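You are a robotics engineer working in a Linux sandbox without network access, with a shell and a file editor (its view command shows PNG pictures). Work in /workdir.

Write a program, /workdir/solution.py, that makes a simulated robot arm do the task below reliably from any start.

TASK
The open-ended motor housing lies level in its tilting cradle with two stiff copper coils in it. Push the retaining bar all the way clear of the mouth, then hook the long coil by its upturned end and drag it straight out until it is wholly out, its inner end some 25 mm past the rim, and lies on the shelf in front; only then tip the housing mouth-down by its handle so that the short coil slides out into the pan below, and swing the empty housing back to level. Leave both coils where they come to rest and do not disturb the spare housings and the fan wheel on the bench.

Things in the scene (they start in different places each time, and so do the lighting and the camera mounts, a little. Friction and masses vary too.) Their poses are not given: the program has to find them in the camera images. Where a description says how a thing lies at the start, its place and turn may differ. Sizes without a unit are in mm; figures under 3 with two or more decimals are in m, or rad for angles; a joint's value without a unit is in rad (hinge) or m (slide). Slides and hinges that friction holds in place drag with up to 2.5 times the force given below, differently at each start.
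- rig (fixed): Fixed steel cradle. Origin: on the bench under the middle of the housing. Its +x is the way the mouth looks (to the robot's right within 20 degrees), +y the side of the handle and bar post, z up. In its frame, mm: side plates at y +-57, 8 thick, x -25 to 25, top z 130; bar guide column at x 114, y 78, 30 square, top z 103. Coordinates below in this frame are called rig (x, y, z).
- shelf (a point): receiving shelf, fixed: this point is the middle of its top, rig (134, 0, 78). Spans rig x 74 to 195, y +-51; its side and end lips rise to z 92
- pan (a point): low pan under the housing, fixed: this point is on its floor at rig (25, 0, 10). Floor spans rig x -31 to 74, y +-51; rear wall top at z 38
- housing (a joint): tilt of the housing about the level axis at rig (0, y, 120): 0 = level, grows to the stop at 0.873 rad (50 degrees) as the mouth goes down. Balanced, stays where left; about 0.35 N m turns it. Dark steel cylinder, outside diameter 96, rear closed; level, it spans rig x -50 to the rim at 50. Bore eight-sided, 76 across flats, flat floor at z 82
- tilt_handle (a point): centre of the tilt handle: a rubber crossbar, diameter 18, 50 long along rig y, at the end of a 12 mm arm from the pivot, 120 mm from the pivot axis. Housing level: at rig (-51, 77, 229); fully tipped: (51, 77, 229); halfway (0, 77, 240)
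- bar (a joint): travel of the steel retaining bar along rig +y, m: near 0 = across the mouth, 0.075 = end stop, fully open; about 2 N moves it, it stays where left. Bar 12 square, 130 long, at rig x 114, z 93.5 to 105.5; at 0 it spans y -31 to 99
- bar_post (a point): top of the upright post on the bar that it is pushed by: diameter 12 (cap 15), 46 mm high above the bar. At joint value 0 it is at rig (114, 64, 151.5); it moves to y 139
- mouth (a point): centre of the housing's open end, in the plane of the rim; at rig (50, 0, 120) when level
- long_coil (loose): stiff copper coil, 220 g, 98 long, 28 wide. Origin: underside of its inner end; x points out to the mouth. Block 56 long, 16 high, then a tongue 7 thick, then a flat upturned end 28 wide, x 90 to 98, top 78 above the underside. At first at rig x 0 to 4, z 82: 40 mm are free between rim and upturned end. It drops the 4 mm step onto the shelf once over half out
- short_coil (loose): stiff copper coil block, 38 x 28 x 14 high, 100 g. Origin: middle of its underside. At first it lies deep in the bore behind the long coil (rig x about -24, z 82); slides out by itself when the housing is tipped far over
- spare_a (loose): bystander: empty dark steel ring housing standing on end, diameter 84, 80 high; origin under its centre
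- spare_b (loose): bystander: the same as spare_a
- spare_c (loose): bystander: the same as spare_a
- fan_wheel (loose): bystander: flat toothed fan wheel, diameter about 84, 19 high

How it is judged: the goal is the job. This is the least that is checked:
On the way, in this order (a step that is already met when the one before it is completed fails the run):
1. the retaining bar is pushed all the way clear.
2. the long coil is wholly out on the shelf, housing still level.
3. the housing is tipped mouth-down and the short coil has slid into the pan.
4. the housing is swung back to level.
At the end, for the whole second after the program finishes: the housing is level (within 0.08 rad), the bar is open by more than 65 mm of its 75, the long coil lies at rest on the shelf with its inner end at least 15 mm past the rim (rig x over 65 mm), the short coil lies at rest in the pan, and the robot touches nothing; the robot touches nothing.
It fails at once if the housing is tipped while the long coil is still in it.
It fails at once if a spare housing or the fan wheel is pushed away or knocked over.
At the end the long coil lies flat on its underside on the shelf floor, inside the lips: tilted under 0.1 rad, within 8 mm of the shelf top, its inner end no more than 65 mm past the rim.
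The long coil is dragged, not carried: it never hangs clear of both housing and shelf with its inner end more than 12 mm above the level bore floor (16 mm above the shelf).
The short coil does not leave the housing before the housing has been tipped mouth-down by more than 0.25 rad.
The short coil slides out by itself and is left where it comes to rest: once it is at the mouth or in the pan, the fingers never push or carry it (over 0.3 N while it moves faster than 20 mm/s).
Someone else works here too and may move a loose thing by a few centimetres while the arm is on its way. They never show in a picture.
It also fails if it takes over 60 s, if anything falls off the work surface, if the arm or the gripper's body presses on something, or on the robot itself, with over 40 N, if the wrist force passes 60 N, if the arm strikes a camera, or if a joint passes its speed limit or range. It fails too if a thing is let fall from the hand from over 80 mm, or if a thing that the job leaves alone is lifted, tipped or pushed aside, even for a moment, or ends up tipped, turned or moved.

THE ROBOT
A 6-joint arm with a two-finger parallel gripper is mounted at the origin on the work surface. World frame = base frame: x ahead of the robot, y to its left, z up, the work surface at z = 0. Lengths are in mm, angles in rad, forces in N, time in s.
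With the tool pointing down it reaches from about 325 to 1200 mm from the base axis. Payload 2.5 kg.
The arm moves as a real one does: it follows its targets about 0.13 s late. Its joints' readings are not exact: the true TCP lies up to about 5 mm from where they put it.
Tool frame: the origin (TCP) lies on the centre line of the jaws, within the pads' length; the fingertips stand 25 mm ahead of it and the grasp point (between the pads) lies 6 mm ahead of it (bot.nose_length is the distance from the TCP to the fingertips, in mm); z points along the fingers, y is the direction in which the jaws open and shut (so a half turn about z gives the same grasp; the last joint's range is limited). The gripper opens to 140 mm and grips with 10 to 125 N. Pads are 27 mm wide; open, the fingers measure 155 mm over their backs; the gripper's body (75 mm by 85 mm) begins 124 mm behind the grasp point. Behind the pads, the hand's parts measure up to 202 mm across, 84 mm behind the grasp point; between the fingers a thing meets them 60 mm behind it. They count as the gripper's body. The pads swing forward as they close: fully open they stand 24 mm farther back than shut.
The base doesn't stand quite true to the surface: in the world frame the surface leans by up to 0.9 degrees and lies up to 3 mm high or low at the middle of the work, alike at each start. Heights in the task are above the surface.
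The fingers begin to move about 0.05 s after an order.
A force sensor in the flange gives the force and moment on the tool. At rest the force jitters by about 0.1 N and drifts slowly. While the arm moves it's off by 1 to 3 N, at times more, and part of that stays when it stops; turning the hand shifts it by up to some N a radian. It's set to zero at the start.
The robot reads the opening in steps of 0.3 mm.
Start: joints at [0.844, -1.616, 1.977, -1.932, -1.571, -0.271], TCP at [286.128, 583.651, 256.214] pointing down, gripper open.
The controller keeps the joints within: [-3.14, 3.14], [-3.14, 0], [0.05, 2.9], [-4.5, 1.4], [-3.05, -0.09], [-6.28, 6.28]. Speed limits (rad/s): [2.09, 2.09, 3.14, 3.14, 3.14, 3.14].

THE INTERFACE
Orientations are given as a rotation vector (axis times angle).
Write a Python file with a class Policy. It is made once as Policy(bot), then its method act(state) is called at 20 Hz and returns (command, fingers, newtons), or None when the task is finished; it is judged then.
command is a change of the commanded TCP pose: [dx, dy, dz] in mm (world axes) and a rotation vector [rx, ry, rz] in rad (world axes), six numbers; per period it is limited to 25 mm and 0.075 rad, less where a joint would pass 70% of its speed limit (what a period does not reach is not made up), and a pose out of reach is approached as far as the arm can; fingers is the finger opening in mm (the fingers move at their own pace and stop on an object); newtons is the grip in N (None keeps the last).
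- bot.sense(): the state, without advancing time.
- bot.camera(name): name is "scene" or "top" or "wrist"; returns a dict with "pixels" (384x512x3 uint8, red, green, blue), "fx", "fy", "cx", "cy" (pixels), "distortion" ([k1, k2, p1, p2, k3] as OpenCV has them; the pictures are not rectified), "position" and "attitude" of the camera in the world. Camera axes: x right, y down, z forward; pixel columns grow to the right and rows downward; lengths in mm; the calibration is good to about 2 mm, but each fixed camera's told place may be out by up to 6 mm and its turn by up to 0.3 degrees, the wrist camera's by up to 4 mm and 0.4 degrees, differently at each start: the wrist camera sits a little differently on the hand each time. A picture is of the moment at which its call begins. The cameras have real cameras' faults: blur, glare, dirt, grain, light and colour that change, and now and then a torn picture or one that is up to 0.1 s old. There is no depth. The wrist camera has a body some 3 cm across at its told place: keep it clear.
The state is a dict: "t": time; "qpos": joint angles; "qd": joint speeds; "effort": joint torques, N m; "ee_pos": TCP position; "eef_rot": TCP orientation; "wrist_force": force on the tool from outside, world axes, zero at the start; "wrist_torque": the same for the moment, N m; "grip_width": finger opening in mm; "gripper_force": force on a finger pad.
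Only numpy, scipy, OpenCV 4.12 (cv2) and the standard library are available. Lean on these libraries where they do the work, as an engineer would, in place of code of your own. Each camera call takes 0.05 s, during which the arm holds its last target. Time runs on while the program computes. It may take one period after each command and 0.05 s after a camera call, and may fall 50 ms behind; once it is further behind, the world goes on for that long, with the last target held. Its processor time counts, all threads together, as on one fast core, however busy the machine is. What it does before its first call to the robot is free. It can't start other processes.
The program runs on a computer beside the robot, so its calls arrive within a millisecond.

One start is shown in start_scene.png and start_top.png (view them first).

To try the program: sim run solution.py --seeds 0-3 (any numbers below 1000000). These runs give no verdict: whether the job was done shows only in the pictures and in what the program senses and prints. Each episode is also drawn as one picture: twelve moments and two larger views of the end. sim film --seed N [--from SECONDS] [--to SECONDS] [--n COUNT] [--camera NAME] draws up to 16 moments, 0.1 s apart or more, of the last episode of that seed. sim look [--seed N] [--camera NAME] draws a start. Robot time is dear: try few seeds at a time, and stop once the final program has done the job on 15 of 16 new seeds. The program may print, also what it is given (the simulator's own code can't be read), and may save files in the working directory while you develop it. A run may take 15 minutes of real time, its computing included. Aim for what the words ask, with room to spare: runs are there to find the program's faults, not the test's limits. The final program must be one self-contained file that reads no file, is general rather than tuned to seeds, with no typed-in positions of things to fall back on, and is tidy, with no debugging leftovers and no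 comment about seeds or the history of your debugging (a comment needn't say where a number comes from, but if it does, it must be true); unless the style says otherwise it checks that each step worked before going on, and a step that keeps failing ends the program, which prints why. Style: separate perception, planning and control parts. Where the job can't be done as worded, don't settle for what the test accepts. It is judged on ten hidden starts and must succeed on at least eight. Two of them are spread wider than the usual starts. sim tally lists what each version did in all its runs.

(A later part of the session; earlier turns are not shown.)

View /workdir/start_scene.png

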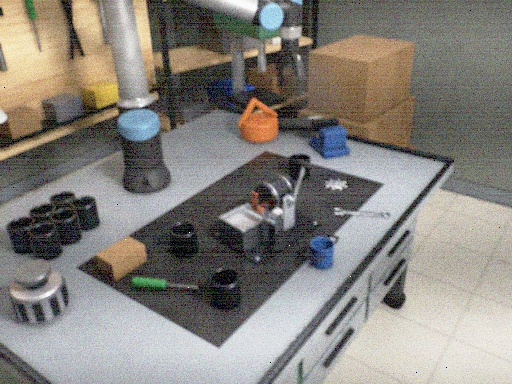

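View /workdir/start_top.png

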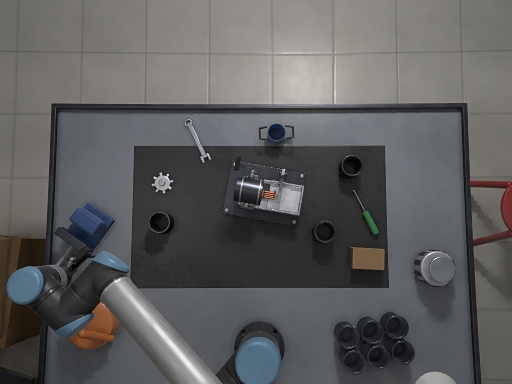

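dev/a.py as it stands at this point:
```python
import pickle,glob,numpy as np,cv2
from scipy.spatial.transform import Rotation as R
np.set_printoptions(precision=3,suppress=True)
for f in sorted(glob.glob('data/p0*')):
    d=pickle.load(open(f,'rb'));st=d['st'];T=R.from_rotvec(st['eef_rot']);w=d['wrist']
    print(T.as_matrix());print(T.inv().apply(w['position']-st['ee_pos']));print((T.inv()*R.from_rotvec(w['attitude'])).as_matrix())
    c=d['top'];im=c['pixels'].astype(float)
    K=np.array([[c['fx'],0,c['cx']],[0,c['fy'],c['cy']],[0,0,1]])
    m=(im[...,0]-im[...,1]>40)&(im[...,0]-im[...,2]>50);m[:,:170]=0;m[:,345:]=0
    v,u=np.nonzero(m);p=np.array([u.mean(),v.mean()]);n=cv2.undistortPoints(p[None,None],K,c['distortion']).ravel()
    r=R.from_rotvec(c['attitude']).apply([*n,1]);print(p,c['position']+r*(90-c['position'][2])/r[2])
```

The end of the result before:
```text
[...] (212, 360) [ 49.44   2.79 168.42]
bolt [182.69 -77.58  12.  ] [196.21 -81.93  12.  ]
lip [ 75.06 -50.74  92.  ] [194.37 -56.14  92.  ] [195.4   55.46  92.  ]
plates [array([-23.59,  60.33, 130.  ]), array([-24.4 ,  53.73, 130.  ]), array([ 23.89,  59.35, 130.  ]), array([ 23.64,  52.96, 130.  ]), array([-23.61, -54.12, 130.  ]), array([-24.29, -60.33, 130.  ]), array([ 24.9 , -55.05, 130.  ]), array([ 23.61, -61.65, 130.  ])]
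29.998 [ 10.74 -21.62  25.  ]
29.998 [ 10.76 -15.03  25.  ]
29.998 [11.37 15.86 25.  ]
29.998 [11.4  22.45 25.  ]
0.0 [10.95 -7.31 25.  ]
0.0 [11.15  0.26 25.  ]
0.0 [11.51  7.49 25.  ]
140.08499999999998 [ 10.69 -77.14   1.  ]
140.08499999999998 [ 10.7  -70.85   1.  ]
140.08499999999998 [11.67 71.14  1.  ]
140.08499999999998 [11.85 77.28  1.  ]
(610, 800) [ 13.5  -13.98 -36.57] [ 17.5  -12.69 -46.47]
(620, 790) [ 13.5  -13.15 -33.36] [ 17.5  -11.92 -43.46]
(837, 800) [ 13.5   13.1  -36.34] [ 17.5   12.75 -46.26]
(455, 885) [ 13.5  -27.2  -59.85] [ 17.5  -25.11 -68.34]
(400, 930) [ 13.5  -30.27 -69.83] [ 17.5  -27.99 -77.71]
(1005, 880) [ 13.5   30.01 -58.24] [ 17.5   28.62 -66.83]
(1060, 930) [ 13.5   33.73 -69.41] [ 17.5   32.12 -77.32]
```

```bash
cd /workdir; cat > solution.py <<'E'
"""Empty the motor housing: open the bar, drag the long coil out, tip the short one out, level.

Parts: geometry, perception (pictures -> rig pose, bar, tilt, coils), planning (hand poses in the
rig frame), control (guarded motion) and the job that runs and checks the steps.
Lengths are in mm, angles in rad, forces in N, times in s.
"""
from dataclasses import dataclass, replace

import cv2
import numpy as np
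from scipy.optimize import least_squares, minimize
from scipy.spatial.transform import Rotation

cv2.setNumThreads(1)


class JobError(Exception):
    """The job cannot go on; the message says why."""


# ======================================================================================
# Geometry (rig frame unless a name says otherwise)
# ======================================================================================

PIVOT = np.array([0.0, 0.0, 120.0])
RIM_X = 50.0
HOUSING_RADIUS = 48.0
BORE_FLOOR_Z = 82.0
SHELF_Z = 78.0
TILT_STOP = 0.873
HANDLE_Y = 77.0
HANDLE_REACH = 120.0
HANDLE_RADIUS = 9.0
HANDLE_LEAN = -TILT_STOP / 2
BAR_TRAVEL = 75.0
POST_X, POST_Y, POST_TOP_Z = 114.0, 64.0, 151.5
CAP_RADIUS = 7.5
HOOK_BACK, HOOK_FRONT, HOOK_HEIGHT = 90.0, 98.0, 78.0
LONG_COIL_BOXES = (((0, -14, 0), (56, 14, 16)),
                   ((56, -14, 0), (HOOK_FRONT, 14, 7)),
                   ((HOOK_BACK, -14, 0), (HOOK_FRONT, 14, HOOK_HEIGHT - 2)))
PAD_WIDTH = 27.0


@dataclass(frozen=True)
class Pose:
    """A rigid transform."""
    position: np.ndarray
    rotation: Rotation

    def apply(self, points):
        return self.rotation.apply(points) + self.position

    def inverse(self):
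        back = self.rotation.inv()
        return Pose(-back.apply(self.position), back)

    def __matmul__(self, other):
        return Pose(self.apply(other.position), self.rotation * other.rotation)

    def toward(self, other, share):
        turn = (other.rotation * self.rotation.inv()).as_rotvec()
        return Pose(self.position + share * (other.position - self.position),
                    Rotation.from_rotvec(share * turn) * self.rotation)

    def step_to(self, other):
        """Shift and rotation vector, in the parent's axes, that lead to the other pose."""
        return np.r_[other.position - self.position,
                     (other.rotation * self.rotation.inv()).as_rotvec()]


def tilted(points, tilt):
    """Where points of the level housing are when it is tilted."""
    return Rotation.from_rotvec([0.0, tilt, 0.0]).apply(points - PIVOT) + PIVOT


def box_corners(low, high):
    return np.array(np.meshgrid(*zip(low, high)), float).reshape(3, -1).T


def housing_ring(x, angles, radius=HOUSING_RADIUS):
    """Points round the level housing; angle 0 is on top."""
    return PIVOT + np.c_[np.full(len(angles), x), radius * np.sin(angles), radius * np.cos(angles)]


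# ======================================================================================
# Perception
# ======================================================================================

class View:
    """The median of a few pictures from a camera at rest, with the camera's calibration."""

    def __init__(self, shots):
        shot = shots[-1]
        stack = np.sort([s["pixels"] for s in shots], axis=0)
        self.pixels = stack[len(shots) // 2].astype(np.float32)
        self.matrix = np.array([[shot["fx"], 0, shot["cx"]], [0, shot["fy"], shot["cy"]], [0, 0, 1]])
        self.distortion = np.asarray(shot["distortion"], float)
        self.pose = Pose(np.array(shot["position"], float), Rotation.from_rotvec(shot["attitude"]))
        self.grey = self.pixels.mean(axis=2)
        smooth = cv2.GaussianBlur(self.grey, (0, 0), 0.8)
        self.gradient = np.dstack([cv2.Sobel(smooth, cv2.CV_32F, *order, scale=1 / 8)
                                   for order in ((1, 0), (0, 1))])

    def project(self, points, camera):
        """Pixels of points that are given in the same frame as the camera pose."""
        back = camera.inverse()
        pixels, _ = cv2.projectPoints(np.ascontiguousarray(points, float), back.rotation.as_rotvec(),
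                                      back.position, self.matrix, self.distortion)
        return pixels[:, 0]

    def copper(self):
        """How much each pixel looks like copper, 0 to 1, whatever the colour of the light."""
        smooth = cv2.GaussianBlur(self.pixels, (0, 0), 0.8)
        light = np.median(smooth[::4, ::4].reshape(-1, 3) + 1, axis=0)
        red, green, blue = np.moveaxis(smooth * (light.mean() / light), 2, 0)
        redness = (red - np.maximum(green, blue)) / (red + 30)
        return np.clip((redness - 0.05) / 0.12, 0, 1).astype(np.float32)

    def edge_strength(self, pixels, normals, signed):
        """Brightness slope across edges at pixels (..., n, 2), less the slope along them."""
        spots = pixels.reshape(-1, len(normals), 2).astype(np.float32)
        slope = cv2.remap(self.gradient, spots, None, cv2.INTER_LINEAR)
        across = slope[..., 0] * normals[:, 0] + slope[..., 1] * normals[:, 1]
        along = slope[..., 0] * normals[:, 1] - slope[..., 1] * normals[:, 0]
        strength = np.where(signed, across, np.abs(across)) - 0.7 * np.abs(along)
        return np.maximum(strength, 0).reshape(pixels.shape[:-1])


@dataclass(frozen=True)
class Estimate:
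    """The rig's pose in the world, its two joints, and the wrist camera's mounting error."""
    values: np.ndarray

    X, Y, Z, ROLL, PITCH, YAW = range(6)
    BAR, TILT = 12, 13

    @property
    def rig(self):
        return Pose(self.values[:3], Rotation.from_euler("xyz", self.values[3:6]))

    @property
    def bar(self):
        return self.values[self.BAR]

    @property
    def tilt(self):
        return self.values[self.TILT]

    def camera(self, view):
        """The wrist camera's true pose in the rig frame."""
        mount = Pose(self.values[6:9], Rotation.from_rotvec(self.values[9:12]))
        return self.rig.inverse() @ view.pose @ mount

    def having(self, index, value):
        values = self.values.copy()
        values[index] = value
        return Estimate(values)


class RigEdges:
    """Points on the edges of the rig that show from above.

    A signed edge has its brighter side on the left, seen from above along its direction.
    """
    FRAME, BAR, HOUSING = range(3)
    SPACING = 4.0
    FIXED_BLOCKS = (((50, -55, 10), (199, 55, 76)), ((75, -55, 10), (199, -52, 90)),
                    ((75, 52, 10), (199, 55, 90)), ((196, -55, 10), (199, 55, 90)),
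                    ((-25, -61, 10), (25, 61, 130)), ((-12, -70, 108), (12, 84, 132)),
                    ((99, 63, 10), (129, 93, 103)), ((-48, -33, 87), (48, 33, 153)),
                    ((-48, -45, 104), (48, 45, 136)), ((-48, -16, 75), (48, 16, 165)))

    def __init__(self):
        self._pieces = []
        self._line([(-91, -91, 10), (202, -91, 10), (202, 117, 10), (-91, 117, 10), (-91, -91, 10)],
                   self.FRAME, signed=False, spacing=12.0)
        for x in (-77, 189):
            for y in (-78, 104):
                self._disc((x, y, 18), 7.0, self.FRAME, signed=True)
        self._line([(76, -56, 92), (200, -56, 92), (200, 56, 92), (128, 56, 92)], self.FRAME)
        self._line([(108, 40, 105.5), (108, -31, 105.5), (120, -31, 105.5), (120, 40, 105.5)],
                   self.BAR, signed=False)
        self._line([(120, 76, 105.5), (120, 99, 105.5), (108, 99, 105.5), (108, 76, 105.5)],
                   self.BAR, spacing=2.5)
        self._disc((POST_X, POST_Y, POST_TOP_Z), CAP_RADIUS, self.BAR, signed=False)
        arc = np.linspace(-0.8, 0.8, 17)
        for back, front in ((-31, -25), (35, 41)):
            self._add(housing_ring(back, -arc, 48.6), self.HOUSING, True)
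            self._add(housing_ring(front, arc, 48.6), self.HOUSING, True)
        for end in (-RIM_X, RIM_X):
            self._add(housing_ring(end, arc), self.HOUSING, False)
        handle = tilted(PIVOT + [0, HANDLE_Y, HANDLE_REACH], HANDLE_LEAN)
        self._line(handle + [(-9, -25, 0), (-9, 25, 0), (9, 25, 0), (9, -25, 0), (-9, -25, 0)],
                   self.HOUSING)
        self.points, self.ahead, self.part, self.signed = map(np.concatenate, zip(*self._pieces))

    def _add(self, chain, part, signed):
        middles, steps = (chain[1:] + chain[:-1]) / 2, np.diff(chain, axis=0)
        ahead = middles + steps / np.linalg.norm(steps, axis=1, keepdims=True)
        self._pieces.append((middles, ahead, np.full(len(steps), part), np.full(len(steps), signed)))

    def _line(self, corners, part, signed=True, spacing=SPACING):
        corners = np.array(corners, float)
        for start, end in zip(corners, corners[1:]):
            count = round(np.linalg.norm(end - start) / spacing)
            self._add(np.linspace(start, end, count + 1), part, signed)

    def _disc(self, centre, radius, part, signed):
        angles = np.linspace(0, 2 * np.pi, 17)
        self._add(centre + radius * np.c_[np.cos(angles), np.sin(angles), 0 * angles], part, signed)

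    def _placed(self, points, part, estimate):
        points = points.copy()
        points[part == self.BAR, 1] += estimate.bar
        return np.where((part == self.HOUSING)[:, None], tilted(points, estimate.tilt), points)

    def pixels(self, view, estimate, chosen):
        points = self._placed(self.points[chosen], self.part[chosen], estimate)
        return view.project(points, estimate.camera(view))

    def outline(self, view, estimate, chosen):
        """Pixels of the chosen points, and unit normals toward the brighter side."""
        pixels = self.pixels(view, estimate, chosen)
        ahead = self._placed(self.ahead[chosen], self.part[chosen], estimate)
        along = view.project(ahead, estimate.camera(view)) - pixels
        along /= np.linalg.norm(along, axis=1, keepdims=True)
        return pixels, np.c_[along[:, 1], -along[:, 0]]

    def visible(self, view, estimate):
        """Indices of the points in the picture that the rig itself does not hide."""
        points = self._placed(self.points, self.part, estimate)
        camera = estimate.camera(view)
        pixels = view.project(points, camera)
        seen = np.all((pixels > 5) & (pixels < np.array(view.grey.shape[::-1]) - 6), axis=1)
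        rays = camera.position - points + 1e-9
        for block in self.FIXED_BLOCKS:
            cuts = (np.array(block)[:, None] - points) / rays
            enter, leave = cuts.min(axis=0).max(axis=1), cuts.max(axis=0).min(axis=1)
            seen &= (enter > leave) | (leave < 0)
        return np.flatnonzero(seen)


def saturate(strength):
    """Let many faint edges outvote a few glaring ones."""
    return strength / (strength + 4.0)


class RigFinder:
    """Finds the rig roughly from the top camera, then exactly from wrist views."""
    CELL = 3.0
    SEARCH_X, SEARCH_Y = (200.0, 1000.0), (-600.0, 600.0)
    SEARCH_YAWS = np.radians(np.arange(-135, -44, 3))
    SHELF_PLANE_Z = 95.0
    PATCH_CENTRE_X, PATCH_RADIUS = 70.0, 150.0
    # Painted back to front: x from, x to, half width, brightness, copper.
    PATCH = ((-50, 50, 48, 0.3, 0), (-31, -25, 48, 0.7, 0), (35, 41, 48, 0.7, 0),
             (50, 74, 56, 0.5, 0), (74, 200, 56, 1.0, 0), (50, 100, 14, 0.4, 1))
    MIN_LIKENESS = 0.4
    # How far each value of an Estimate may be expected to stray from its first guess.
    SPREAD = np.array([30, 30, 4, 0.012, 0.012, 0.2, 2.5, 2.5, 2.0, 0.005, 0.005, 0.005, 10, 0.02])
    EDGE_NOISE = 2.0

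    def __init__(self):
        self.edges = RigEdges()
        rows, columns = np.meshgrid(np.arange(*self.SEARCH_Y, self.CELL),
                                    np.arange(*self.SEARCH_X, self.CELL), indexing="ij")
        self.plane = np.dstack([columns, rows, np.full(rows.shape, self.SHELF_PLANE_Z)])
        self.patches = [self._patch(yaw) for yaw in self.SEARCH_YAWS]

    def _patch(self, yaw):
        """Brightness and copper of the rig from straight above, on the search grid."""
        axis = np.arange(-self.PATCH_RADIUS, self.PATCH_RADIUS + 1, self.CELL)
        world_x, world_y = np.meshgrid(axis, axis)
        x = np.cos(yaw) * world_x + np.sin(yaw) * world_y + self.PATCH_CENTRE_X
        y = np.cos(yaw) * world_y - np.sin(yaw) * world_x
        patch = np.zeros((*x.shape, 2), np.float32)
        for start, end, half_width, brightness, copper in self.PATCH:
            patch[(x > start) & (x < end) & (np.abs(y) < half_width)] = brightness, copper
        return self._features(*cv2.split(patch))

    @staticmethod
    def _features(grey, copper):
        detail = cv2.GaussianBlur(grey, (0, 0), 1.2) - cv2.GaussianBlur(grey, (0, 0), 10)
        return detail, cv2.GaussianBlur(copper, (0, 0), 1.5)

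    def rough(self, view):
        """Match a sketch of the rig against the top picture, flattened to the shelf's height."""
        coarse = self.plane[::8, ::8]
        spots = view.project(coarse.reshape(-1, 3), view.pose).reshape(*coarse.shape[:2], 2)
        index = np.mgrid[:self.plane.shape[0], :self.plane.shape[1]].astype(np.float32) / 8
        spots = cv2.remap(spots.astype(np.float32), index[1], index[0], cv2.INTER_LINEAR,
                          borderMode=cv2.BORDER_REPLICATE)
        grey, copper = self._features(*(
            cv2.remap(layer, spots, None, cv2.INTER_LINEAR, borderMode=cv2.BORDER_REPLICATE)
            for layer in (view.grey, view.copper())))
        best = (-1.0, None, None)
        for yaw, (grey_patch, copper_patch) in zip(self.SEARCH_YAWS, self.patches):
            likeness = (0.7 * cv2.matchTemplate(grey, grey_patch, cv2.TM_CCOEFF_NORMED)
                        + 0.3 * cv2.matchTemplate(copper, copper_patch, cv2.TM_CCORR_NORMED))
            _, peak, _, corner = cv2.minMaxLoc(likeness)
            if peak > best[0]:
                best = (peak, yaw, corner)
        peak, yaw, (column, row) = best
        if peak < self.MIN_LIKENESS:
            return None
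        centre = self.plane[row, column, :2] + self.PATCH_RADIUS
        values = np.zeros(len(self.SPREAD))
        values[:2] = centre - self.PATCH_CENTRE_X * np.array([np.cos(yaw), np.sin(yaw)])
        values[Estimate.YAW] = yaw
        return Estimate(values)

    def align(self, view, estimate, reach=24.0, turn=0.12):
        """Search over place and turn for where the model's edges best cover a wrist picture."""
        chosen = self.edges.visible(view, estimate)
        chosen = chosen[self.edges.part[chosen] != RigEdges.BAR]
        axis = np.arange(-reach, reach + 1, 1.5)
        shifts = np.array(np.meshgrid(axis, axis)).reshape(2, -1).T
        middle = np.array([self.PATCH_CENTRE_X, 0.0, 0.0])
        best = (-1.0, estimate)
        for offset in np.arange(-turn, turn + 1e-6, 0.015):
            trial = estimate.having(Estimate.YAW, estimate.values[Estimate.YAW] + offset)
            place = (trial.values[:3] + estimate.rig.apply(middle) - trial.rig.apply(middle))[:2]
            trial = trial.having([0, 1], place)
            pixels, normals = self.edges.outline(view, trial, chosen)
            per_mm = np.array([self.edges.pixels(view, trial.having([0, 1], place + step), chosen)
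                               - pixels for step in np.eye(2)])
            strength = view.edge_strength(pixels + np.tensordot(shifts, per_mm, 1), normals,
                                          self.edges.signed[chosen])
            scores = saturate(strength).mean(axis=1)
            if scores.max() > best[0]:
                best = (scores.max(), trial.having([0, 1], place + shifts[scores.argmax()]))
        return best[1]

    def _match(self, view, estimate, reach):
        """For each visible model point, the nearby spot on an edge in the picture."""
        chosen = self.edges.visible(view, estimate)
        pixels, normals = self.edges.outline(view, estimate, chosen)
        offsets = np.arange(-reach, reach + 0.1, 0.25)
        strength = view.edge_strength(pixels + offsets[:, None, None] * normals, normals,
                                      self.edges.signed[chosen])
        peak = strength.argmax(axis=0)
        weights = saturate(strength.max(axis=0)) * ((peak > 0) & (peak < len(offsets) - 1))
        return chosen, pixels + offsets[peak, None] * normals, normals, weights

    def refine(self, views, estimate, reaches=(6, 4, 2.5, 2.5)):
        """Fit rig and camera mount to views in which the hand is turned differently."""
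        prior = estimate.having([Estimate.Z, Estimate.ROLL, Estimate.PITCH, *range(6, 12)], 0).values
        for reach in reaches:
            matches = [self._match(view, estimate, reach) for view in views]

            def misses(trial):
                return np.concatenate([
                    np.sum((self.edges.pixels(view, trial, chosen) - spots) * normals, axis=1)
                    for view, (chosen, spots, normals, _) in zip(views, matches)])

            def residuals(values):
                return np.r_[trust * misses(Estimate(values)), (values - prior) / self.SPREAD]

            weights = np.concatenate([match[3] for match in matches])
            trust = np.sqrt(weights / (1 + (2.5 * misses(estimate) / reach) ** 2)) / self.EDGE_NOISE
            estimate = Estimate(least_squares(residuals, estimate.values, x_scale=self.SPREAD,
                                              max_nfev=2).x)
        return estimate

    def agreement(self, view, estimate):
        """Share of the visible model points that have a clear edge right under them."""
        chosen, spots, _, weights = self._match(view, estimate, 4)
        misses = np.linalg.norm(self.edges.pixels(view, estimate, chosen) - spots, axis=1)
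        return np.mean((misses < 1.5) & (weights > 0.3))

    def _scan(self, view, estimate, part, index, candidates):
        chosen = np.flatnonzero(self.edges.part == part)
        scores = [saturate(view.edge_strength(
            *self.edges.outline(view, estimate.having(index, value), chosen),
            self.edges.signed[chosen])).mean() for value in candidates]
        return estimate.having(index, candidates[np.argmax(scores)])

    def with_bar(self, view, estimate):
        """The estimate with the bar's travel measured anew."""
        return self._scan(view, estimate, RigEdges.BAR, Estimate.BAR,
                          np.arange(-4, BAR_TRAVEL + 4, 0.75))

    def with_tilt(self, view, estimate):
        """The estimate with the housing's tilt measured anew."""
        return self._scan(view, estimate, RigEdges.HOUSING, Estimate.TILT,
                          np.arange(-0.06, TILT_STOP + 0.05, 0.01))


@dataclass(frozen=True)
class LongCoil:
    """Where the long coil lies: its inner end and its turn in the rig frame."""
    x: float
    y: float
    yaw: float

    @property
    def pose(self):
        floor = BORE_FLOOR_Z if self.x < RIM_X / 2 else SHELF_Z
        return Pose(np.array([self.x, self.y, floor]), Rotation.from_rotvec([0, 0, self.yaw]))


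def silhouette(view, camera, solids):
    """Mask of the convex solids, each given by its corner points."""
    mask = np.zeros(view.grey.shape, np.uint8)
    for points in solids:
        hull = cv2.convexHull(np.round(view.project(points, camera) * 8).astype(np.int32))
        cv2.fillConvexPoly(mask, hull, 1, shift=3)
    return mask


def find_long_coil(view, estimate):
    """Fit the coil's silhouette to the copper outside the housing; None if it does not fit."""
    camera = estimate.camera(view)
    around = np.linspace(0, 2 * np.pi, 32)
    housing = np.vstack([housing_ring(x, around) for x in (-RIM_X, RIM_X + 2)])
    clear = 1 - silhouette(view, camera, [tilted(housing, estimate.tilt)])
    votes = (view.copper() - 0.5) * clear
    boxes = [box_corners(*box) for box in LONG_COIL_BOXES]

    def mask(values):
        pose = LongCoil(values[0], values[1], values[2] / 100).pose
        return silhouette(view, camera, [pose.apply(box) for box in boxes])

    def cost(values):
        covered = mask(values)
        return -cv2.mean(votes, covered)[0] * cv2.countNonZero(covered)

    start = min(((x, y, 0.0) for x in range(-24, 100, 6) for y in (-20, 0, 20)), key=cost)
    fit = minimize(cost, start, method="Nelder-Mead", options=dict(
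        initial_simplex=start + np.vstack([np.zeros(3), 5 * np.eye(3)]), xatol=0.3, fatol=3,
        maxfev=120))
    area = np.count_nonzero(mask(fit.x) & clear)
    if area < 300 or -fit.fun / area < 0.15:
        return None
    return LongCoil(fit.x[0], fit.x[1], fit.x[2] / 100)
E
cat > dev/survey_tail.py <<'E'

import pickle,time
def down(yaw): return Rotation.from_euler('z',yaw)*Rotation.from_euler('x',np.pi)
class Policy:
    def __init__(s,bot): s.f=RigFinder(); s.bot=bot; s.g=s.run(); s.log=[]; s.w=140
    def act(s,st):
        s.st=st
        return next(s.g,None)
    def move(s,q,v=450):
        p0=s.p;d=p0.step_to(q)
        n=int(max(np.linalg.norm(d[:3])/v,np.linalg.norm(d[3:])/1.3,0.3)*1.5*20)
        for i in range(1,n+1):
            u=i/n;u=u*u*(3-2*u);pn=p0.toward(q,u);c=s.p.step_to(pn);s.p=pn
            yield c,s.w,20
        for i in range(7): yield np.zeros(6),s.w,20
    def snap(s,n): s.log.append((n,[s.bot.camera(n) for i in range(3)],s.st))
    def run(s):
        s.p=Pose(s.st['ee_pos'].copy(),Rotation.from_rotvec(s.st['eef_rot']))
        s.snap('top');t=s.bot.sense()['t'];e=s.f.rough(View(s.log[-1][1]));print(e.values[:6],s.bot.sense()['t']-t)
        yield from s.move(Pose(s.p.position+[0,0,60],s.p.rotation))
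        for p,yaw,w in (((30,15,340),np.pi,140),((45,45,340),np.pi/2,140),((100,20,290),np.pi/2,0)):
            s.w=w
            yield from s.move(e.rig@Pose(np.array(p,float),down(yaw)));s.snap('wrist')
        pickle.dump(s.log,open(f'/workdir/data/s_{e.values[0]:.0f}_{e.values[1]:.0f}.pkl','wb'))
E
cat > dev/t1.py <<'E'
import sys;sys.path.insert(0,'/workdir')
from solution import *
import pickle,glob,time
f=RigFinder();f.MIN_LIKENESS=0
for n in sorted(glob.glob('data/p0*')):
    d=pickle.load(open(n,'rb'));t=time.time();print(f.rough(View([d['top'],d['top2'],d['top3']])).values[:6],time.time()-t)
E
python3 dev/t1.py
```

```text
[596.63118961 -56.42604386   0.           0.           0.
  -1.88495559] 0.13023734092712402
[531.91424353 194.35062985   0.           0.           0.
  -1.20427718] 0.12307548522949219
```

```bash
cd /workdir; cat solution.py dev/survey_tail.py > dev/survey.py; sim run dev/survey.py --seeds 0-7 | grep -v drawn
cat > dev/t2.py <<'E'
import sys;sys.path.insert(0,'/workdir')
from solution import *
import pickle,glob,time
np.set_printoptions(precision=2,suppress=True,linewidth=200)
def draw(f,v,e,k=1.5,coil=None):
    im=cv2.resize(v.pixels[...,::-1].astype(np.uint8),None,fx=k,fy=k,interpolation=cv2.INTER_CUBIC)
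    ch=f.edges.visible(v,e)
    for p in f.edges.pixels(v,e,ch): cv2.circle(im,tuple(np.round(((p+.5)*k-.5)*8).astype(int)),8,(0,255,0),-1,cv2.LINE_AA,3)
    if coil:
        for b in LONG_COIL_BOXES:
            h=cv2.convexHull(np.round(((v.project(coil.pose.apply(box_corners(*b)),e.camera(v))+.5)*k-.5)).astype(np.int32));cv2.polylines(im,[h],True,(255,255,0),1)
    return im
if __name__=='__main__':
  f=RigFinder();rows=[];out=[]
  for n in sorted(glob.glob('data/s_*')):
    L=pickle.load(open(n,'rb'));V=[View(s) for _,s,_ in L]
    e0=f.rough(V[0]);t=time.time();e1=f.align(V[1],e0);e1=f.refine(V[1:2],e1,(6,3));e2=f.align(V[2],e1,15,0.03);e2=f.with_bar(V[2],e2);e=f.refine(V[1:3],e2);t=time.time()-t
    c=find_long_coil(V[3],e)
    print(n,(e.values-e0.values)[[0,1]],np.degrees((e.values-e0.values)[5]).round(1),'z',e.values[2].round(1),np.degrees(e.values[3:5]),e.values[6:9],np.degrees(e.values[9:12]),e.values[12:],np.array([f.agreement(v,e) for v in V[1:]]),round(t,2),c and np.array([c.x,c.y,c.yaw]))
    rows.append(np.hstack([draw(f,v,e,1.25,c) for v in V[1:]]));out.append((n,e.values))
  pickle.dump(out,open('data/est.pkl','wb'))
  cv2.imwrite('pics/a.png',np.vstack(rows[:4]));cv2.imwrite('pics/b.png',np.vstack(rows[4:8]))
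E
python3 dev/t2.py
```

View /workdir/pics/a.png

View /workdir/pics/b.png

```text
seed 0: ran (8.57 s, 0.12 s of it while the program computed)
  peaks (forces smoothed over 0.04 s; joint_speed as a share of its limit): {'wrist_N': 1.93, 'joint_speed': 0.44}
  printed:
    [596.63118961 -56.42604386   0.           0.           0.
      -1.88495559] 0.12500000000000003
seed 1: ran (7.72 s, 0.12 s of it while the program computed)
  peaks (forces smoothed over 0.04 s; joint_speed as a share of its limit): {'wrist_N': 1.93, 'joint_speed': 0.51}
  printed:
    [531.91424353 194.35062985   0.           0.           0.
      -1.20427718] 0.12500000000000003
seed 2: ran (7.78 s, 0.13 s of it while the program computed)
  peaks (forces smoothed over 0.04 s; joint_speed as a share of its limit): {'wrist_N': 1.92, 'joint_speed': 0.45}
  printed:
    [472.55381836 149.47033205   0.           0.           0.
      -1.78023584] 0.1333
seed 3: ran (8.43 s, 0.13 s of it while the program computed)
  peaks (forces smoothed over 0.04 s; joint_speed as a share of its limit): {'wrist_N': 1.9, 'joint_speed': 0.44}
  printed:
    [555.68300757 -17.38346732   0.           0.           0.
      -1.46607657] 0.1333
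seed 4: ran (8.47 s, 0.12 s of it while the program computed)
  peaks (forces smoothed over 0.04 s; joint_speed as a share of its limit): {'wrist_N': 1.93, 'joint_speed': 0.45}
  printed:
    [572.11733316 -37.38519216   0.           0.           0.
      -1.83259571] 0.12500000000000003
seed 5: ran (8.22 s, 0.12 s of it while the program computed)
  peaks (forces smoothed over 0.04 s; joint_speed as a share of its limit): {'wrist_N': 1.93, 'joint_speed': 0.41}
  printed:
    [591.31699243  69.61653268   0.           0.           0.
      -1.67551608] 0.1167
seed 6: ran (7.96 s, 0.11 s of it while the program computed)
  peaks (forces smoothed over 0.04 s; joint_speed as a share of its limit): {'wrist_N': 1.92, 'joint_speed': 0.41}
  printed:
    [539.66351694 123.90406743   0.           0.           0.
      -1.6231562 ] 0.10829999999999998
seed 7: ran (8.31 s, 0.11 s of it while the program computed)
  peaks (forces smoothed over 0.04 s; joint_speed as a share of its limit): {'wrist_N': 1.93, 'joint_speed': 0.45}
  printed:
    [525.95041255   3.13818384   0.           0.           0.
      -1.72787596] 0.10829999999999998
8 run
data/s_473_149.pkl [-1.41 -2.5 ] -4.8 z 1.1 [0.43 0.78] [-0.67 -2.91 -0.18] [-0.07 -0.15 -0.02] [3.95 0.01] [0.81 0.83 0.68] 0.3 None
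data/s_526_3.pkl [0.29 2.63] -2.1 z 2.6 [0.56 0.6 ] [ 0.05 -0.95  0.53] [ 0. -0. -0.] [2.67 0.01] [0.83 0.81 0.67] 0.34 [-0.9   1.05 -0.01]
data/s_532_194.pkl [  7.37 -10.06] -3.2 z 3.2 [0.48 0.42] [ 1.17 -2.15  0.48] [-0.05  0.17  0.01] [2.59 0.01] [0.85 0.82 0.62] 0.3 [-0.01 -2.14  0.04]
data/s_540_124.pkl [3.7 3.1] -2.3 z 4.8 [0.35 0.56] [-1.44 -1.18  1.05] [-0.08  0.07  0.05] [-0.65  0.02] [0.73 0.84 0.68] 0.31 [ 2.41 -0.77  0.02]
data/s_556_-17.pkl [3.66 9.03] -3.0 z 3.8 [0.65 0.53] [-0.87 -0.84  0.84] [-0.1   0.15  0.06] [4.91 0.01] [0.83 0.85 0.66] 0.28 [-1.21  3.17 -0.04]
data/s_572_-37.pkl [7.01 0.59] -1.9 z 0.7 [0.44 0.92] [-1.54 -0.18  0.16] [-0.11  0.17  0.08] [ 4.11 -0.  ] [0.8  0.84 0.64] 0.26 [ 1.02 -0.27  0.02]
data/s_591_70.pkl [5.22 0.69] -3.1 z 2.3 [0.4  0.58] [-1.52  0.97  0.74] [-0.28  0.02  0.04] [4.47 0.01] [0.82 0.84 0.63] 0.26 [-1.54 -0.83  0.03]
data/s_597_-56.pkl [-2.76 -0.41] -1.6 z 4.7 [0.35 0.82] [-1.81 -1.9   0.9 ] [0.02 0.23 0.1 ] [8.96 0.01] [0.8  0.81 0.64] 0.29 [1.31 1.32 0.  ]
```

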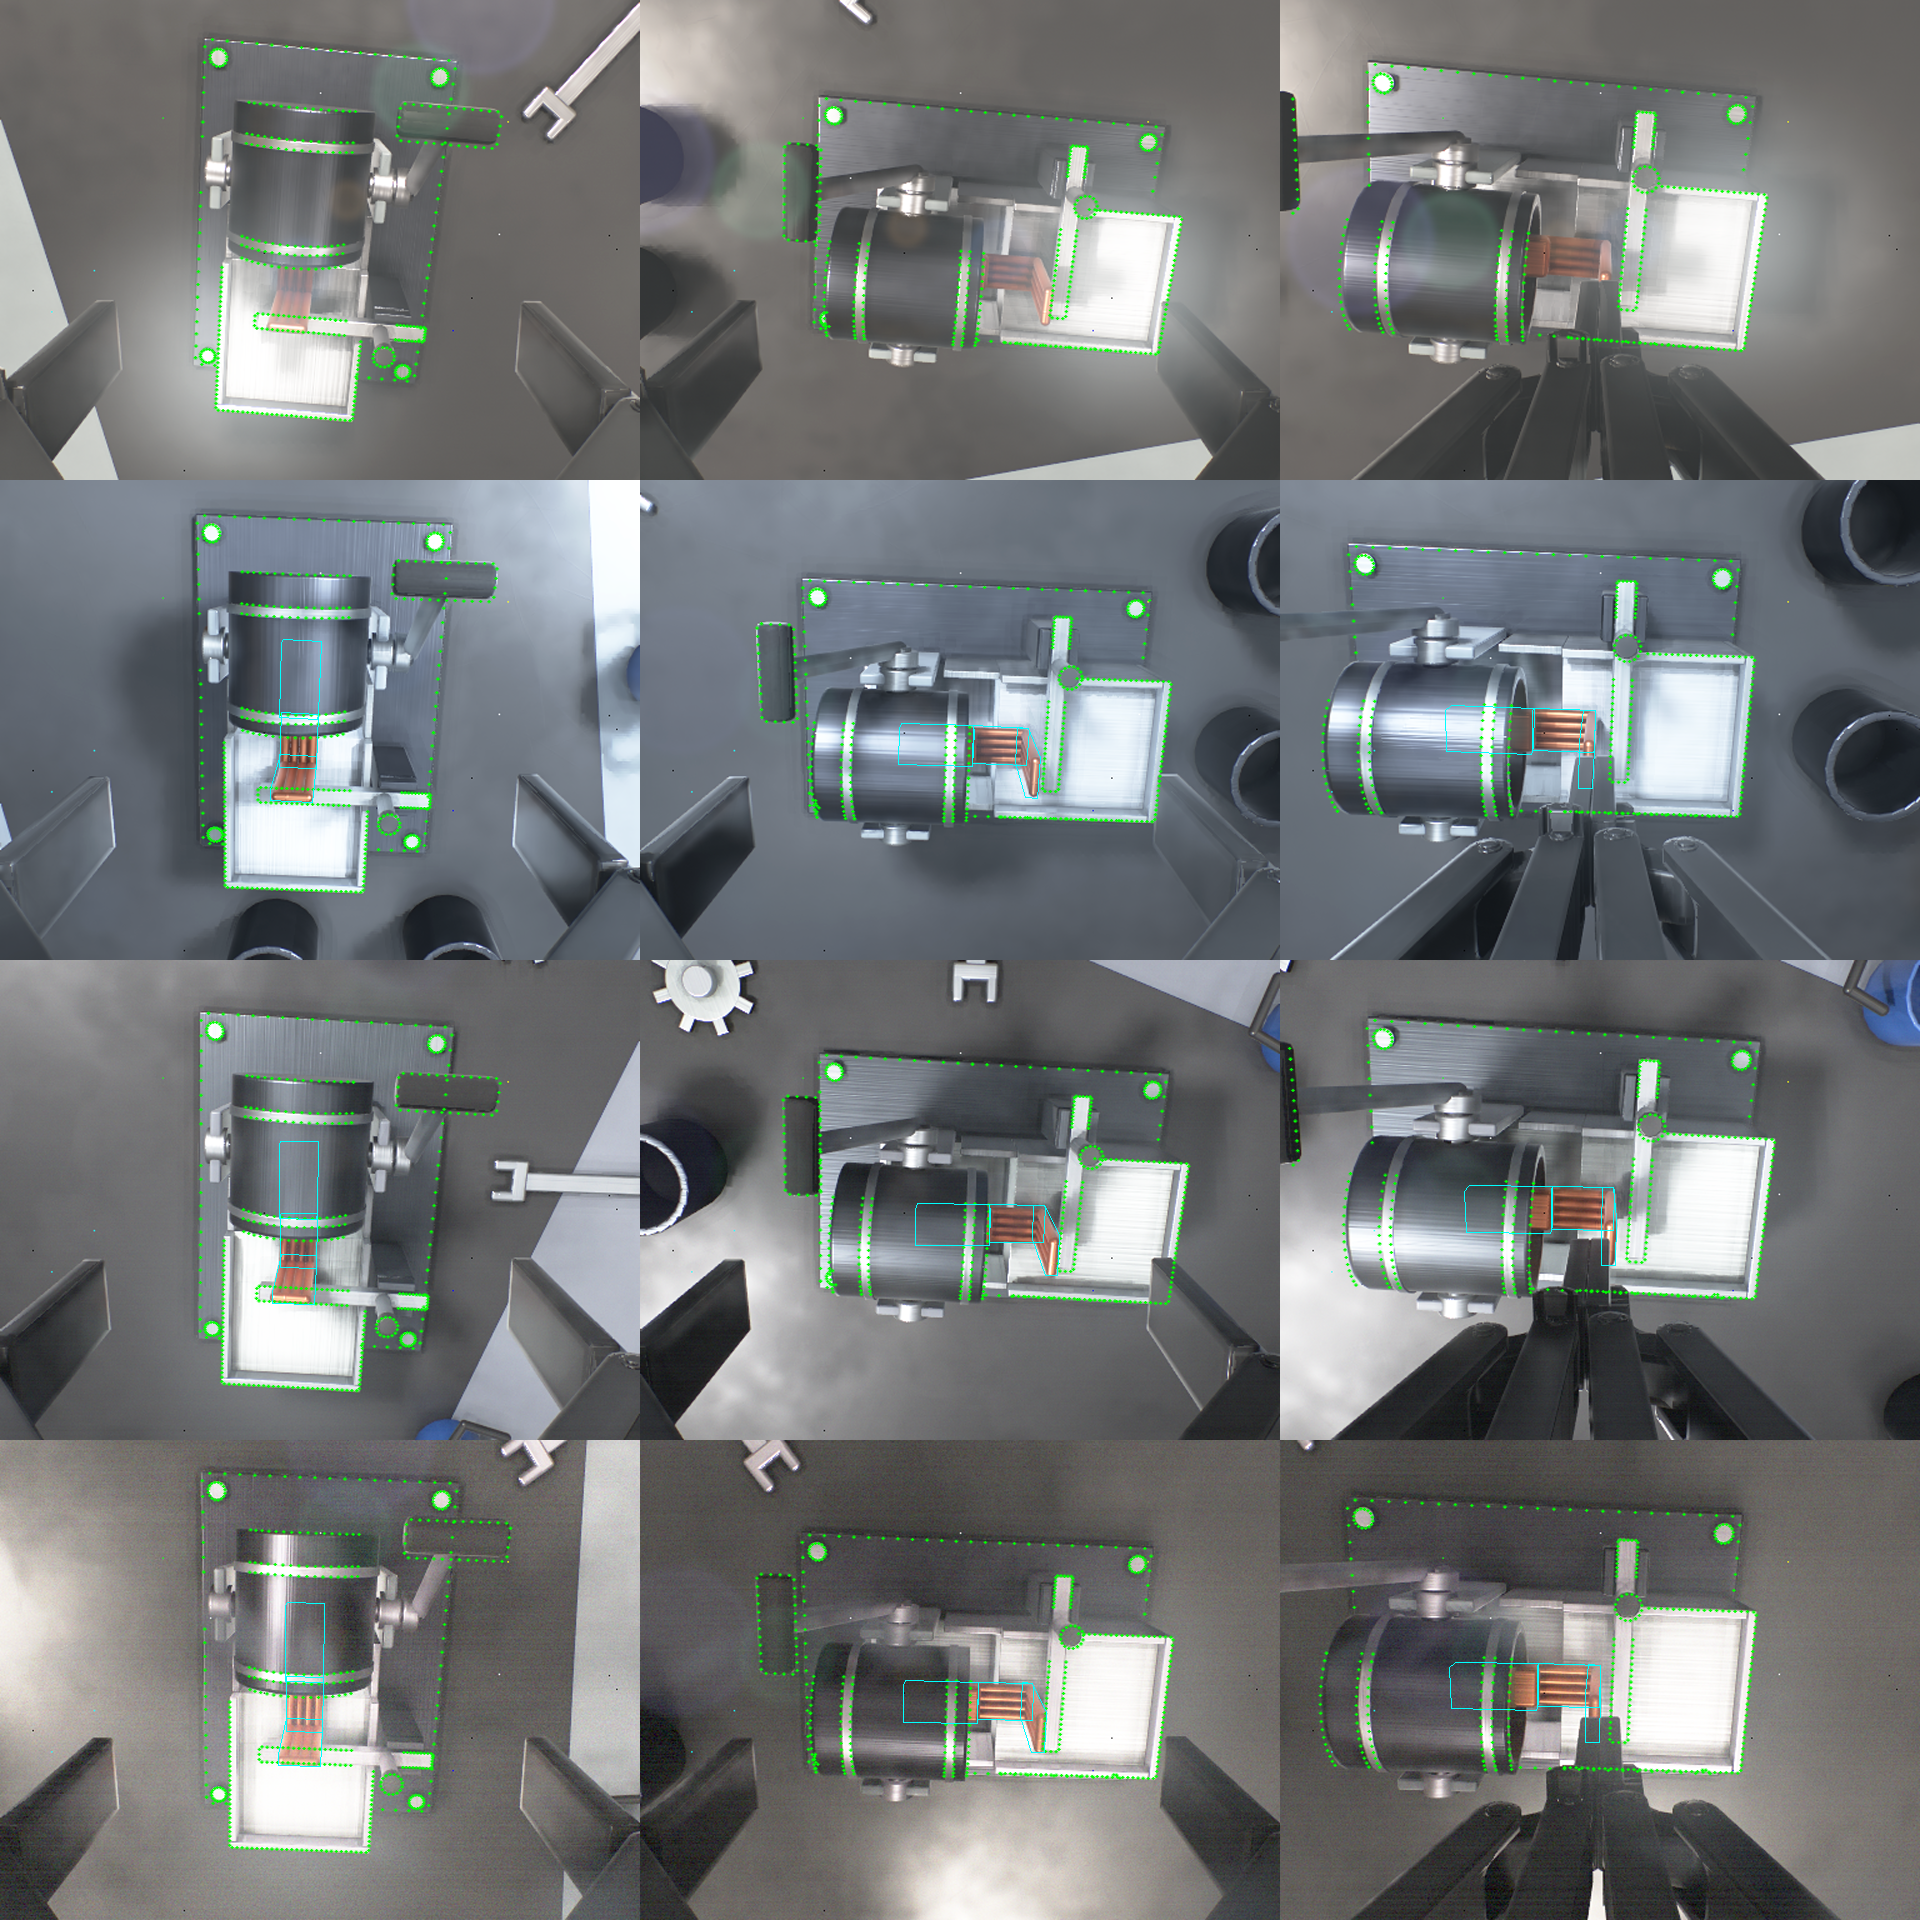

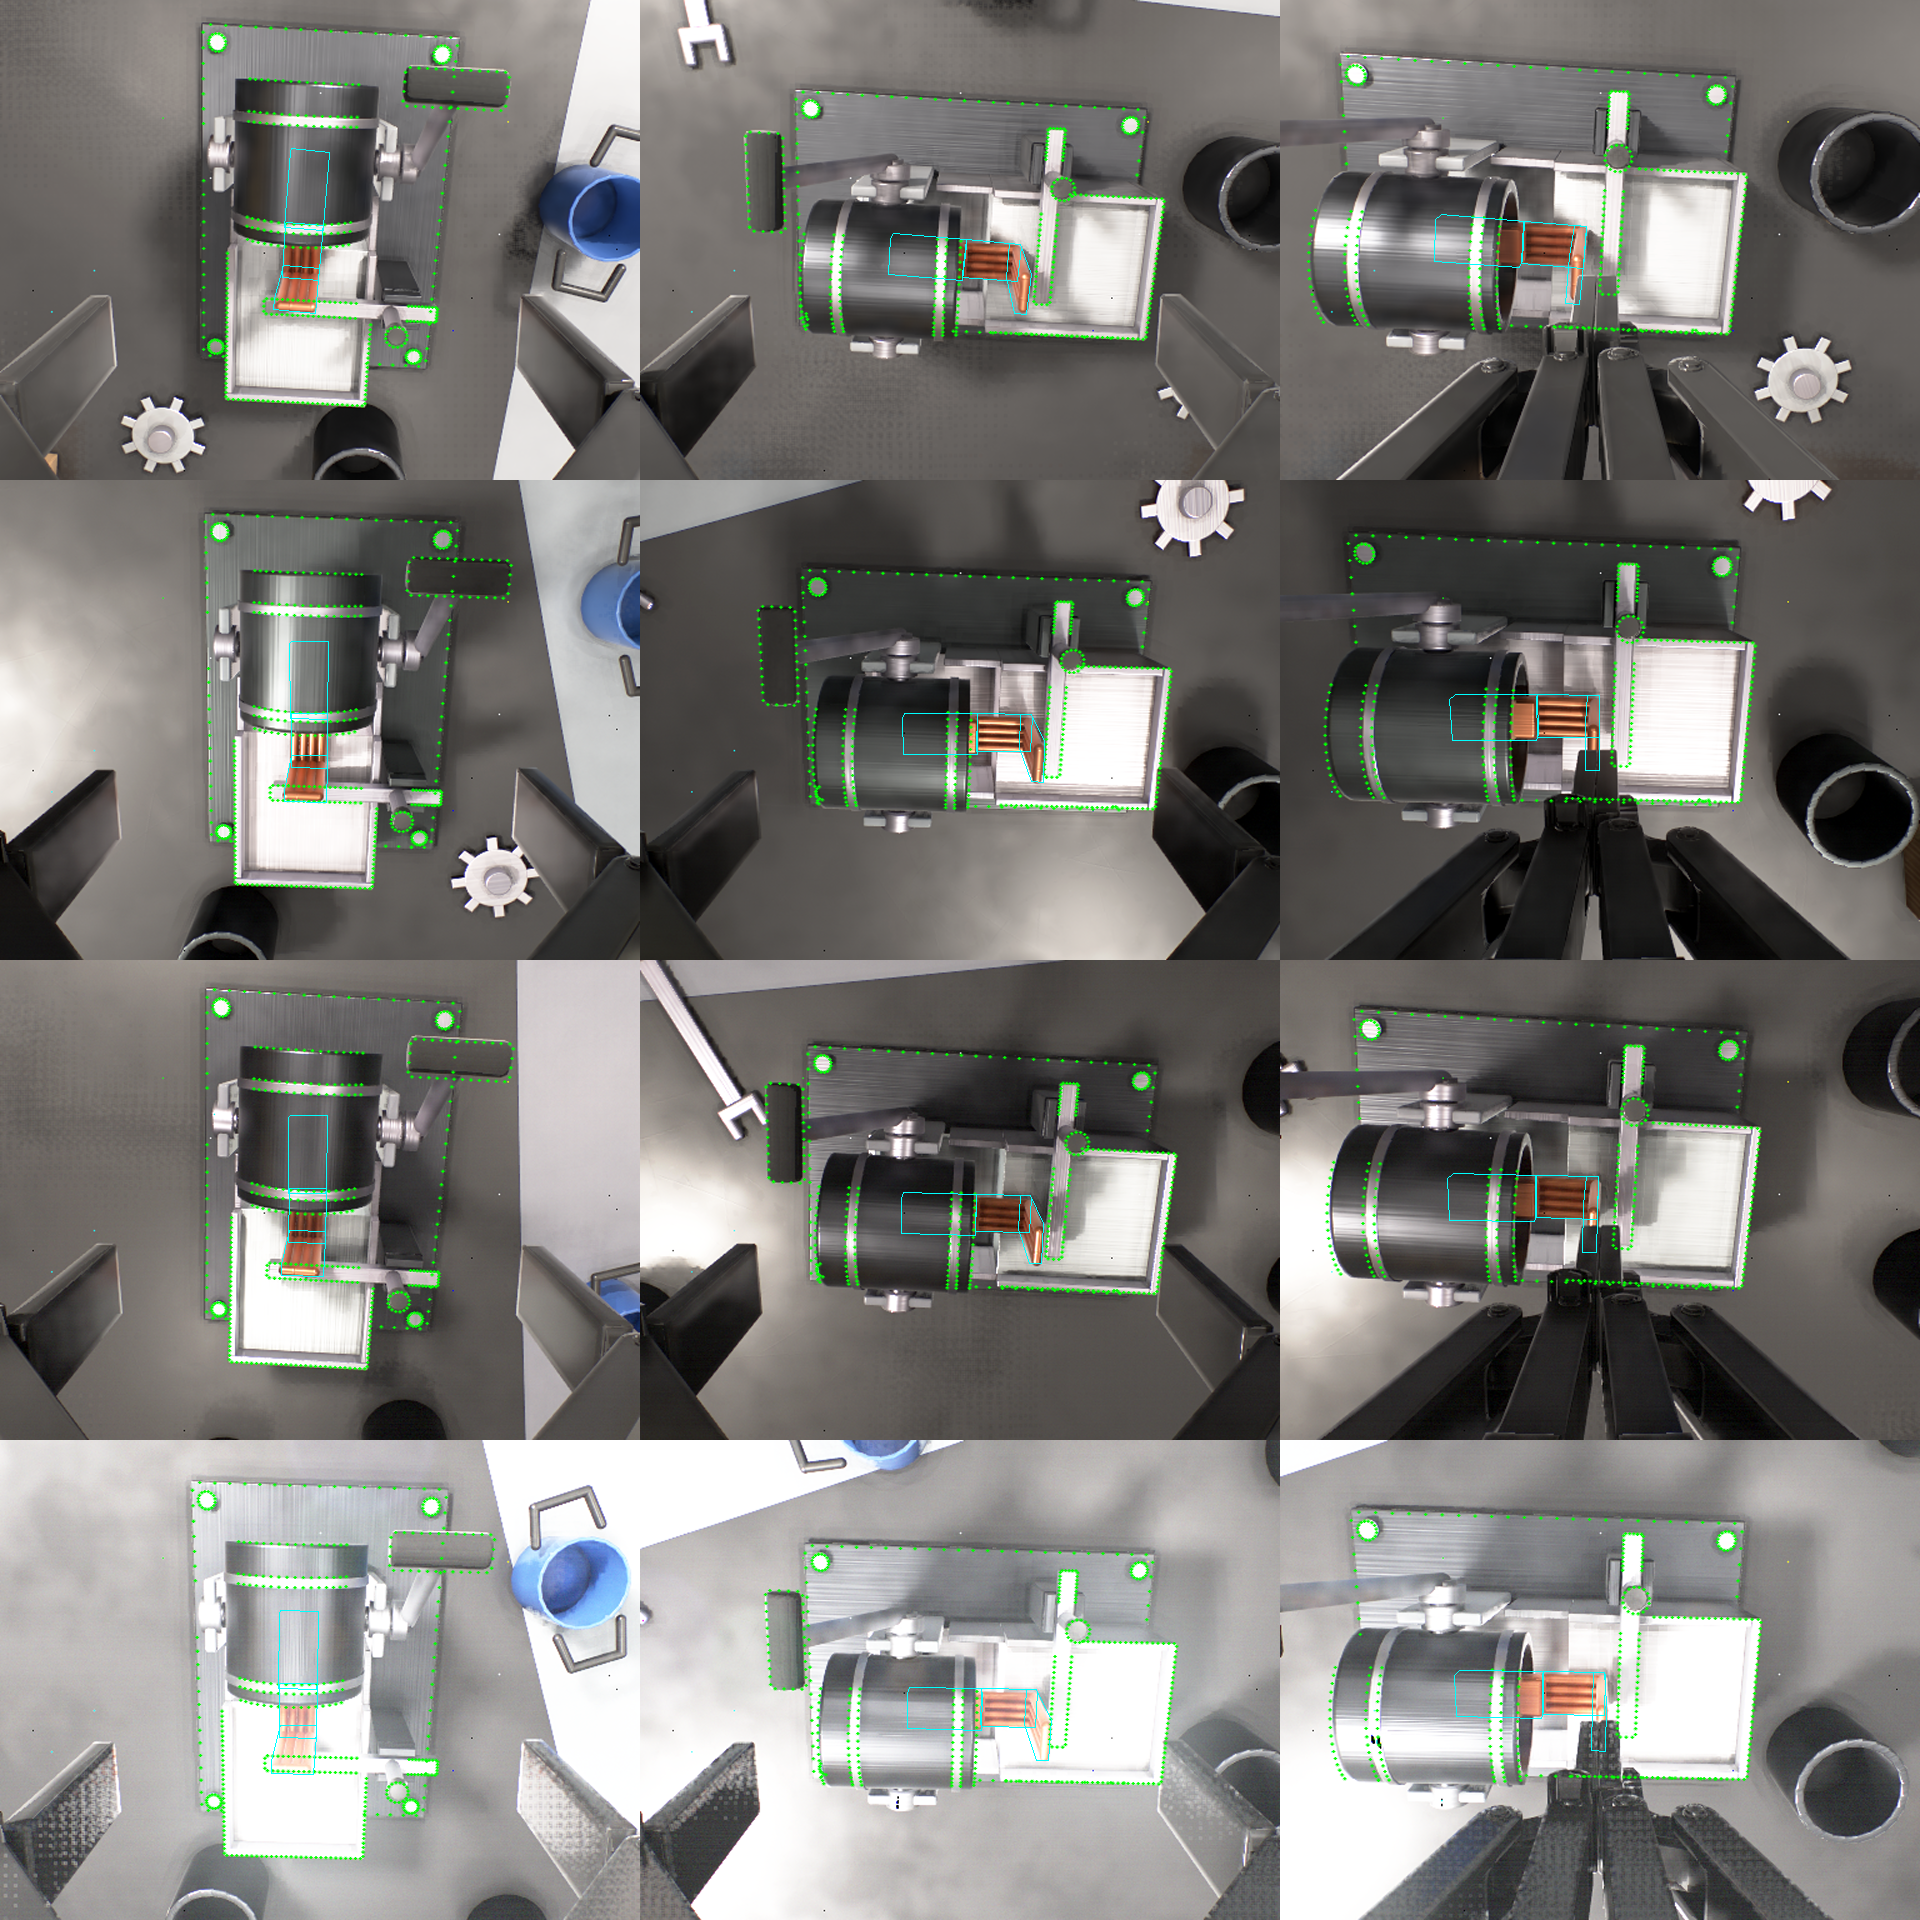

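```bash
cd /workdir; cat > dev/t3.py <<'E'
import sys;sys.path.insert(0,'/workdir');sys.path.insert(0,'/workdir/dev')
from t2 import *
G=dict(px0=-91,px1=202,py0=-91,py1=117,pz=10,bx0=-77,bx1=189,by0=-78,by1=104,bz=18,br=7,sx=200,sy0=-56,sy1=56,a0=-31,a1=-25,c0=35,c1=41,r=48.6,rear=-50,hl=25,hr=9,grow=0)
class E2(RigEdges):
    def __init__(s,g):
        s._pieces=[];F=s.FRAME
        def line(cs,part,n,signed=True):
            for a,b,k in zip(cs,cs[1:],n): s._add(np.linspace(np.array(a,float),np.array(b,float),k+1),part,signed)
        z=g['pz'];line([(g['px0'],g['py0'],z),(g['px1'],g['py0'],z),(g['px1'],g['py1'],z),(g['px0'],g['py1'],z),(g['px0'],g['py0'],z)],F,[24,17,24,17],False)
        for x in (g['bx0'],g['bx1']):
            for y in (g['by0'],g['by1']): s._disc((x,y,g['bz']),g['br'],F,True)
        line([(76,g['sy0'],92),(g['sx'],g['sy0'],92),(g['sx'],g['sy1'],92),(128,g['sy1'],92)],F,[31,28,18])
        line([(108,40,105.5),(108,-31,105.5),(120,-31,105.5),(120,40,105.5)],s.BAR,[18,3,18],False)
        w=g['grow'];line([(120+w,76,105.5),(120+w,99+w,105.5),(108-w,99+w,105.5),(108-w,76,105.5)],s.BAR,[9,5,9])
        s._disc((POST_X, POST_Y, POST_TOP_Z), CAP_RADIUS, s.BAR, signed=False)
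        arc=np.linspace(-.8,.8,17)
        for b,f in ((g['a0'],g['a1']),(g['c0'],g['c1'])):
            s._add(housing_ring(b,-arc,g['r']),s.HOUSING,True);s._add(housing_ring(f,arc,g['r']),s.HOUSING,True)
        for e in (g['rear'],50): s._add(housing_ring(e,arc),s.HOUSING,False)
        h=tilted(PIVOT+[0,HANDLE_Y,HANDLE_REACH],HANDLE_LEAN);a,b=g['hr'],g['hl']
        line(h+[(-a,-b,0),(-a,b,0),(a,b,0),(a,-b,0),(-a,-b,0)],s.HOUSING,[12,4,12,4])
        s.points,s.ahead,s.part,s.signed=map(np.concatenate,zip(*s._pieces))
f=RigFinder();D=[]
for n,v in pickle.load(open('data/est.pkl','rb')):
    L=pickle.load(open(n,'rb'));D.append([[View(s) for _,s,_ in L[1:]],Estimate(v)])
g0=np.array(list(G.values()),float);g=g0.copy();N=len(g)
for it in range(6):
    f.edges=E2(dict(zip(G,g)));Es=[E2(dict(zip(G,g+.1*np.eye(N)[i]))) for i in range(N)]
    Js=[];rs=[];M=14*len(D)+N
    for k,(V,e) in enumerate(D):
        for v in V:
            ch,sp,nn,w=f._match(v,e,3)
            if v is V[2]: w=w*(sp[:,1]<215)
            m=lambda E,e:np.sum((E.pixels(v,e,ch)-sp)*nn,1)
            r=m(f.edges,e);t=np.sqrt(w/(1+(r/.8)**2))/1.0;J=np.zeros((len(r),M))
            for i in range(14):
                h=f.SPREAD[i]*1e-3;J[:,14*k+i]=(m(f.edges,e.having(i,e.values[i]+h))-r)/h
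            for i in range(N): J[:,14*len(D)+i]=(m(Es[i],e)-r)/.1
            Js.append(J*t[:,None]);rs.append(r*t)
        J=np.zeros((7,M));idx=[6,7,8,9,10,11,13];S=f.SPREAD[idx].copy();S[-1]=.002
        for j,i in enumerate(idx):J[j,14*k+i]=1/S[j]
        Js.append(J);rs.append(e.values[idx]/S)
    J=np.zeros((N,M));J[:,-N:]=np.eye(N)/3;Js.append(J);rs.append((g-g0)/3)
    d=-np.linalg.lstsq(np.vstack(Js),np.concatenate(rs),rcond=None)[0]
    g+=d[-N:]
    for k in range(len(D)):D[k][1]=Estimate(D[k][1].values+d[14*k:14*k+14])
    print(np.concatenate(rs).std())
print({k:round(float(x),2) for k,x in zip(G,g)})
for V,e in D: print(e.values[:3],np.degrees(e.values[3:5]),e.values[6:9],np.degrees(e.values[9:12]),e.values[12:],[round(f.agreement(v,e),2) for v in V])
E
python3 dev/t3.py
```

```text
0.4438422087984284
0.33422308596486233
0.3233896973449283
0.3219390414450321
0.3214917825232152
0.3219948011782912
{'px0': -92.83, 'px1': 204.98, 'py0': -93.65, 'py1': 118.63, 'pz': 6.74, 'bx0': -78.97, 'bx1': 190.62, 'by0': -80.1, 'by1': 104.7, 'bz': 13.27, 'br': 7.01, 'sx': 200.98, 'sy0': -56.87, 'sy1': 56.39, 'a0': -29.89, 'a1': -23.89, 'c0': 35.92, 'c1': 41.91, 'r': 49.18, 'rear': -49.55, 'hl': 24.96, 'hr': 8.57, 'grow': -0.38}
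[471.44 146.78  -2.46] [0.52 0.77] [-0.42 -1.72 -0.27] [ 0.19 -0.16 -0.35] [4.98 0.  ] [np.float64(0.87), np.float64(0.89), np.float64(0.85)]
[526.98   5.86  -0.  ] [0.65 0.58] [0.23 0.47 0.07] [ 0.28  0.01 -0.21] [3.18 0.  ] [np.float64(0.89), np.float64(0.85), np.float64(0.83)]
[539.71 184.31   0.25] [0.57 0.27] [ 1.23 -0.92 -0.14] [ 0.21  0.18 -0.3 ] [3.55 0.  ] [np.float64(0.9), np.float64(0.89), np.float64(0.83)]
[544.01 127.27   2.85] [0.56 0.59] [-2.33  1.16  0.18] [ 0.3   0.18 -0.13] [-0.13 -0.  ] [np.float64(0.83), np.float64(0.86), np.float64(0.82)]
[559.82  -8.23   1.43] [0.8  0.45] [-1.52  0.7   0.11] [ 0.18  0.26 -0.26] [5.23 0.  ] [np.float64(0.89), np.float64(0.87), np.float64(0.79)]
[579.62 -36.79  -2.43] [0.55 0.73] [-1.43  1.55  0.25] [ 0.21  0.17 -0.11] [ 5.01 -0.  ] [np.float64(0.88), np.float64(0.87), np.float64(0.83)]
[596.78  70.32  -0.59] [0.55 0.55] [-2.04  2.81  0.45] [ 0.04  0.09 -0.37] [4.98 0.  ] [np.float64(0.88), np.float64(0.89), np.float64(0.83)]
[594.39 -56.93   1.98] [0.51 0.77] [-2.45 -0.82 -0.13] [ 0.25  0.32 -0.14] [10.  0.] [np.float64(0.84), np.float64(0.83), np.float64(0.8)]
```

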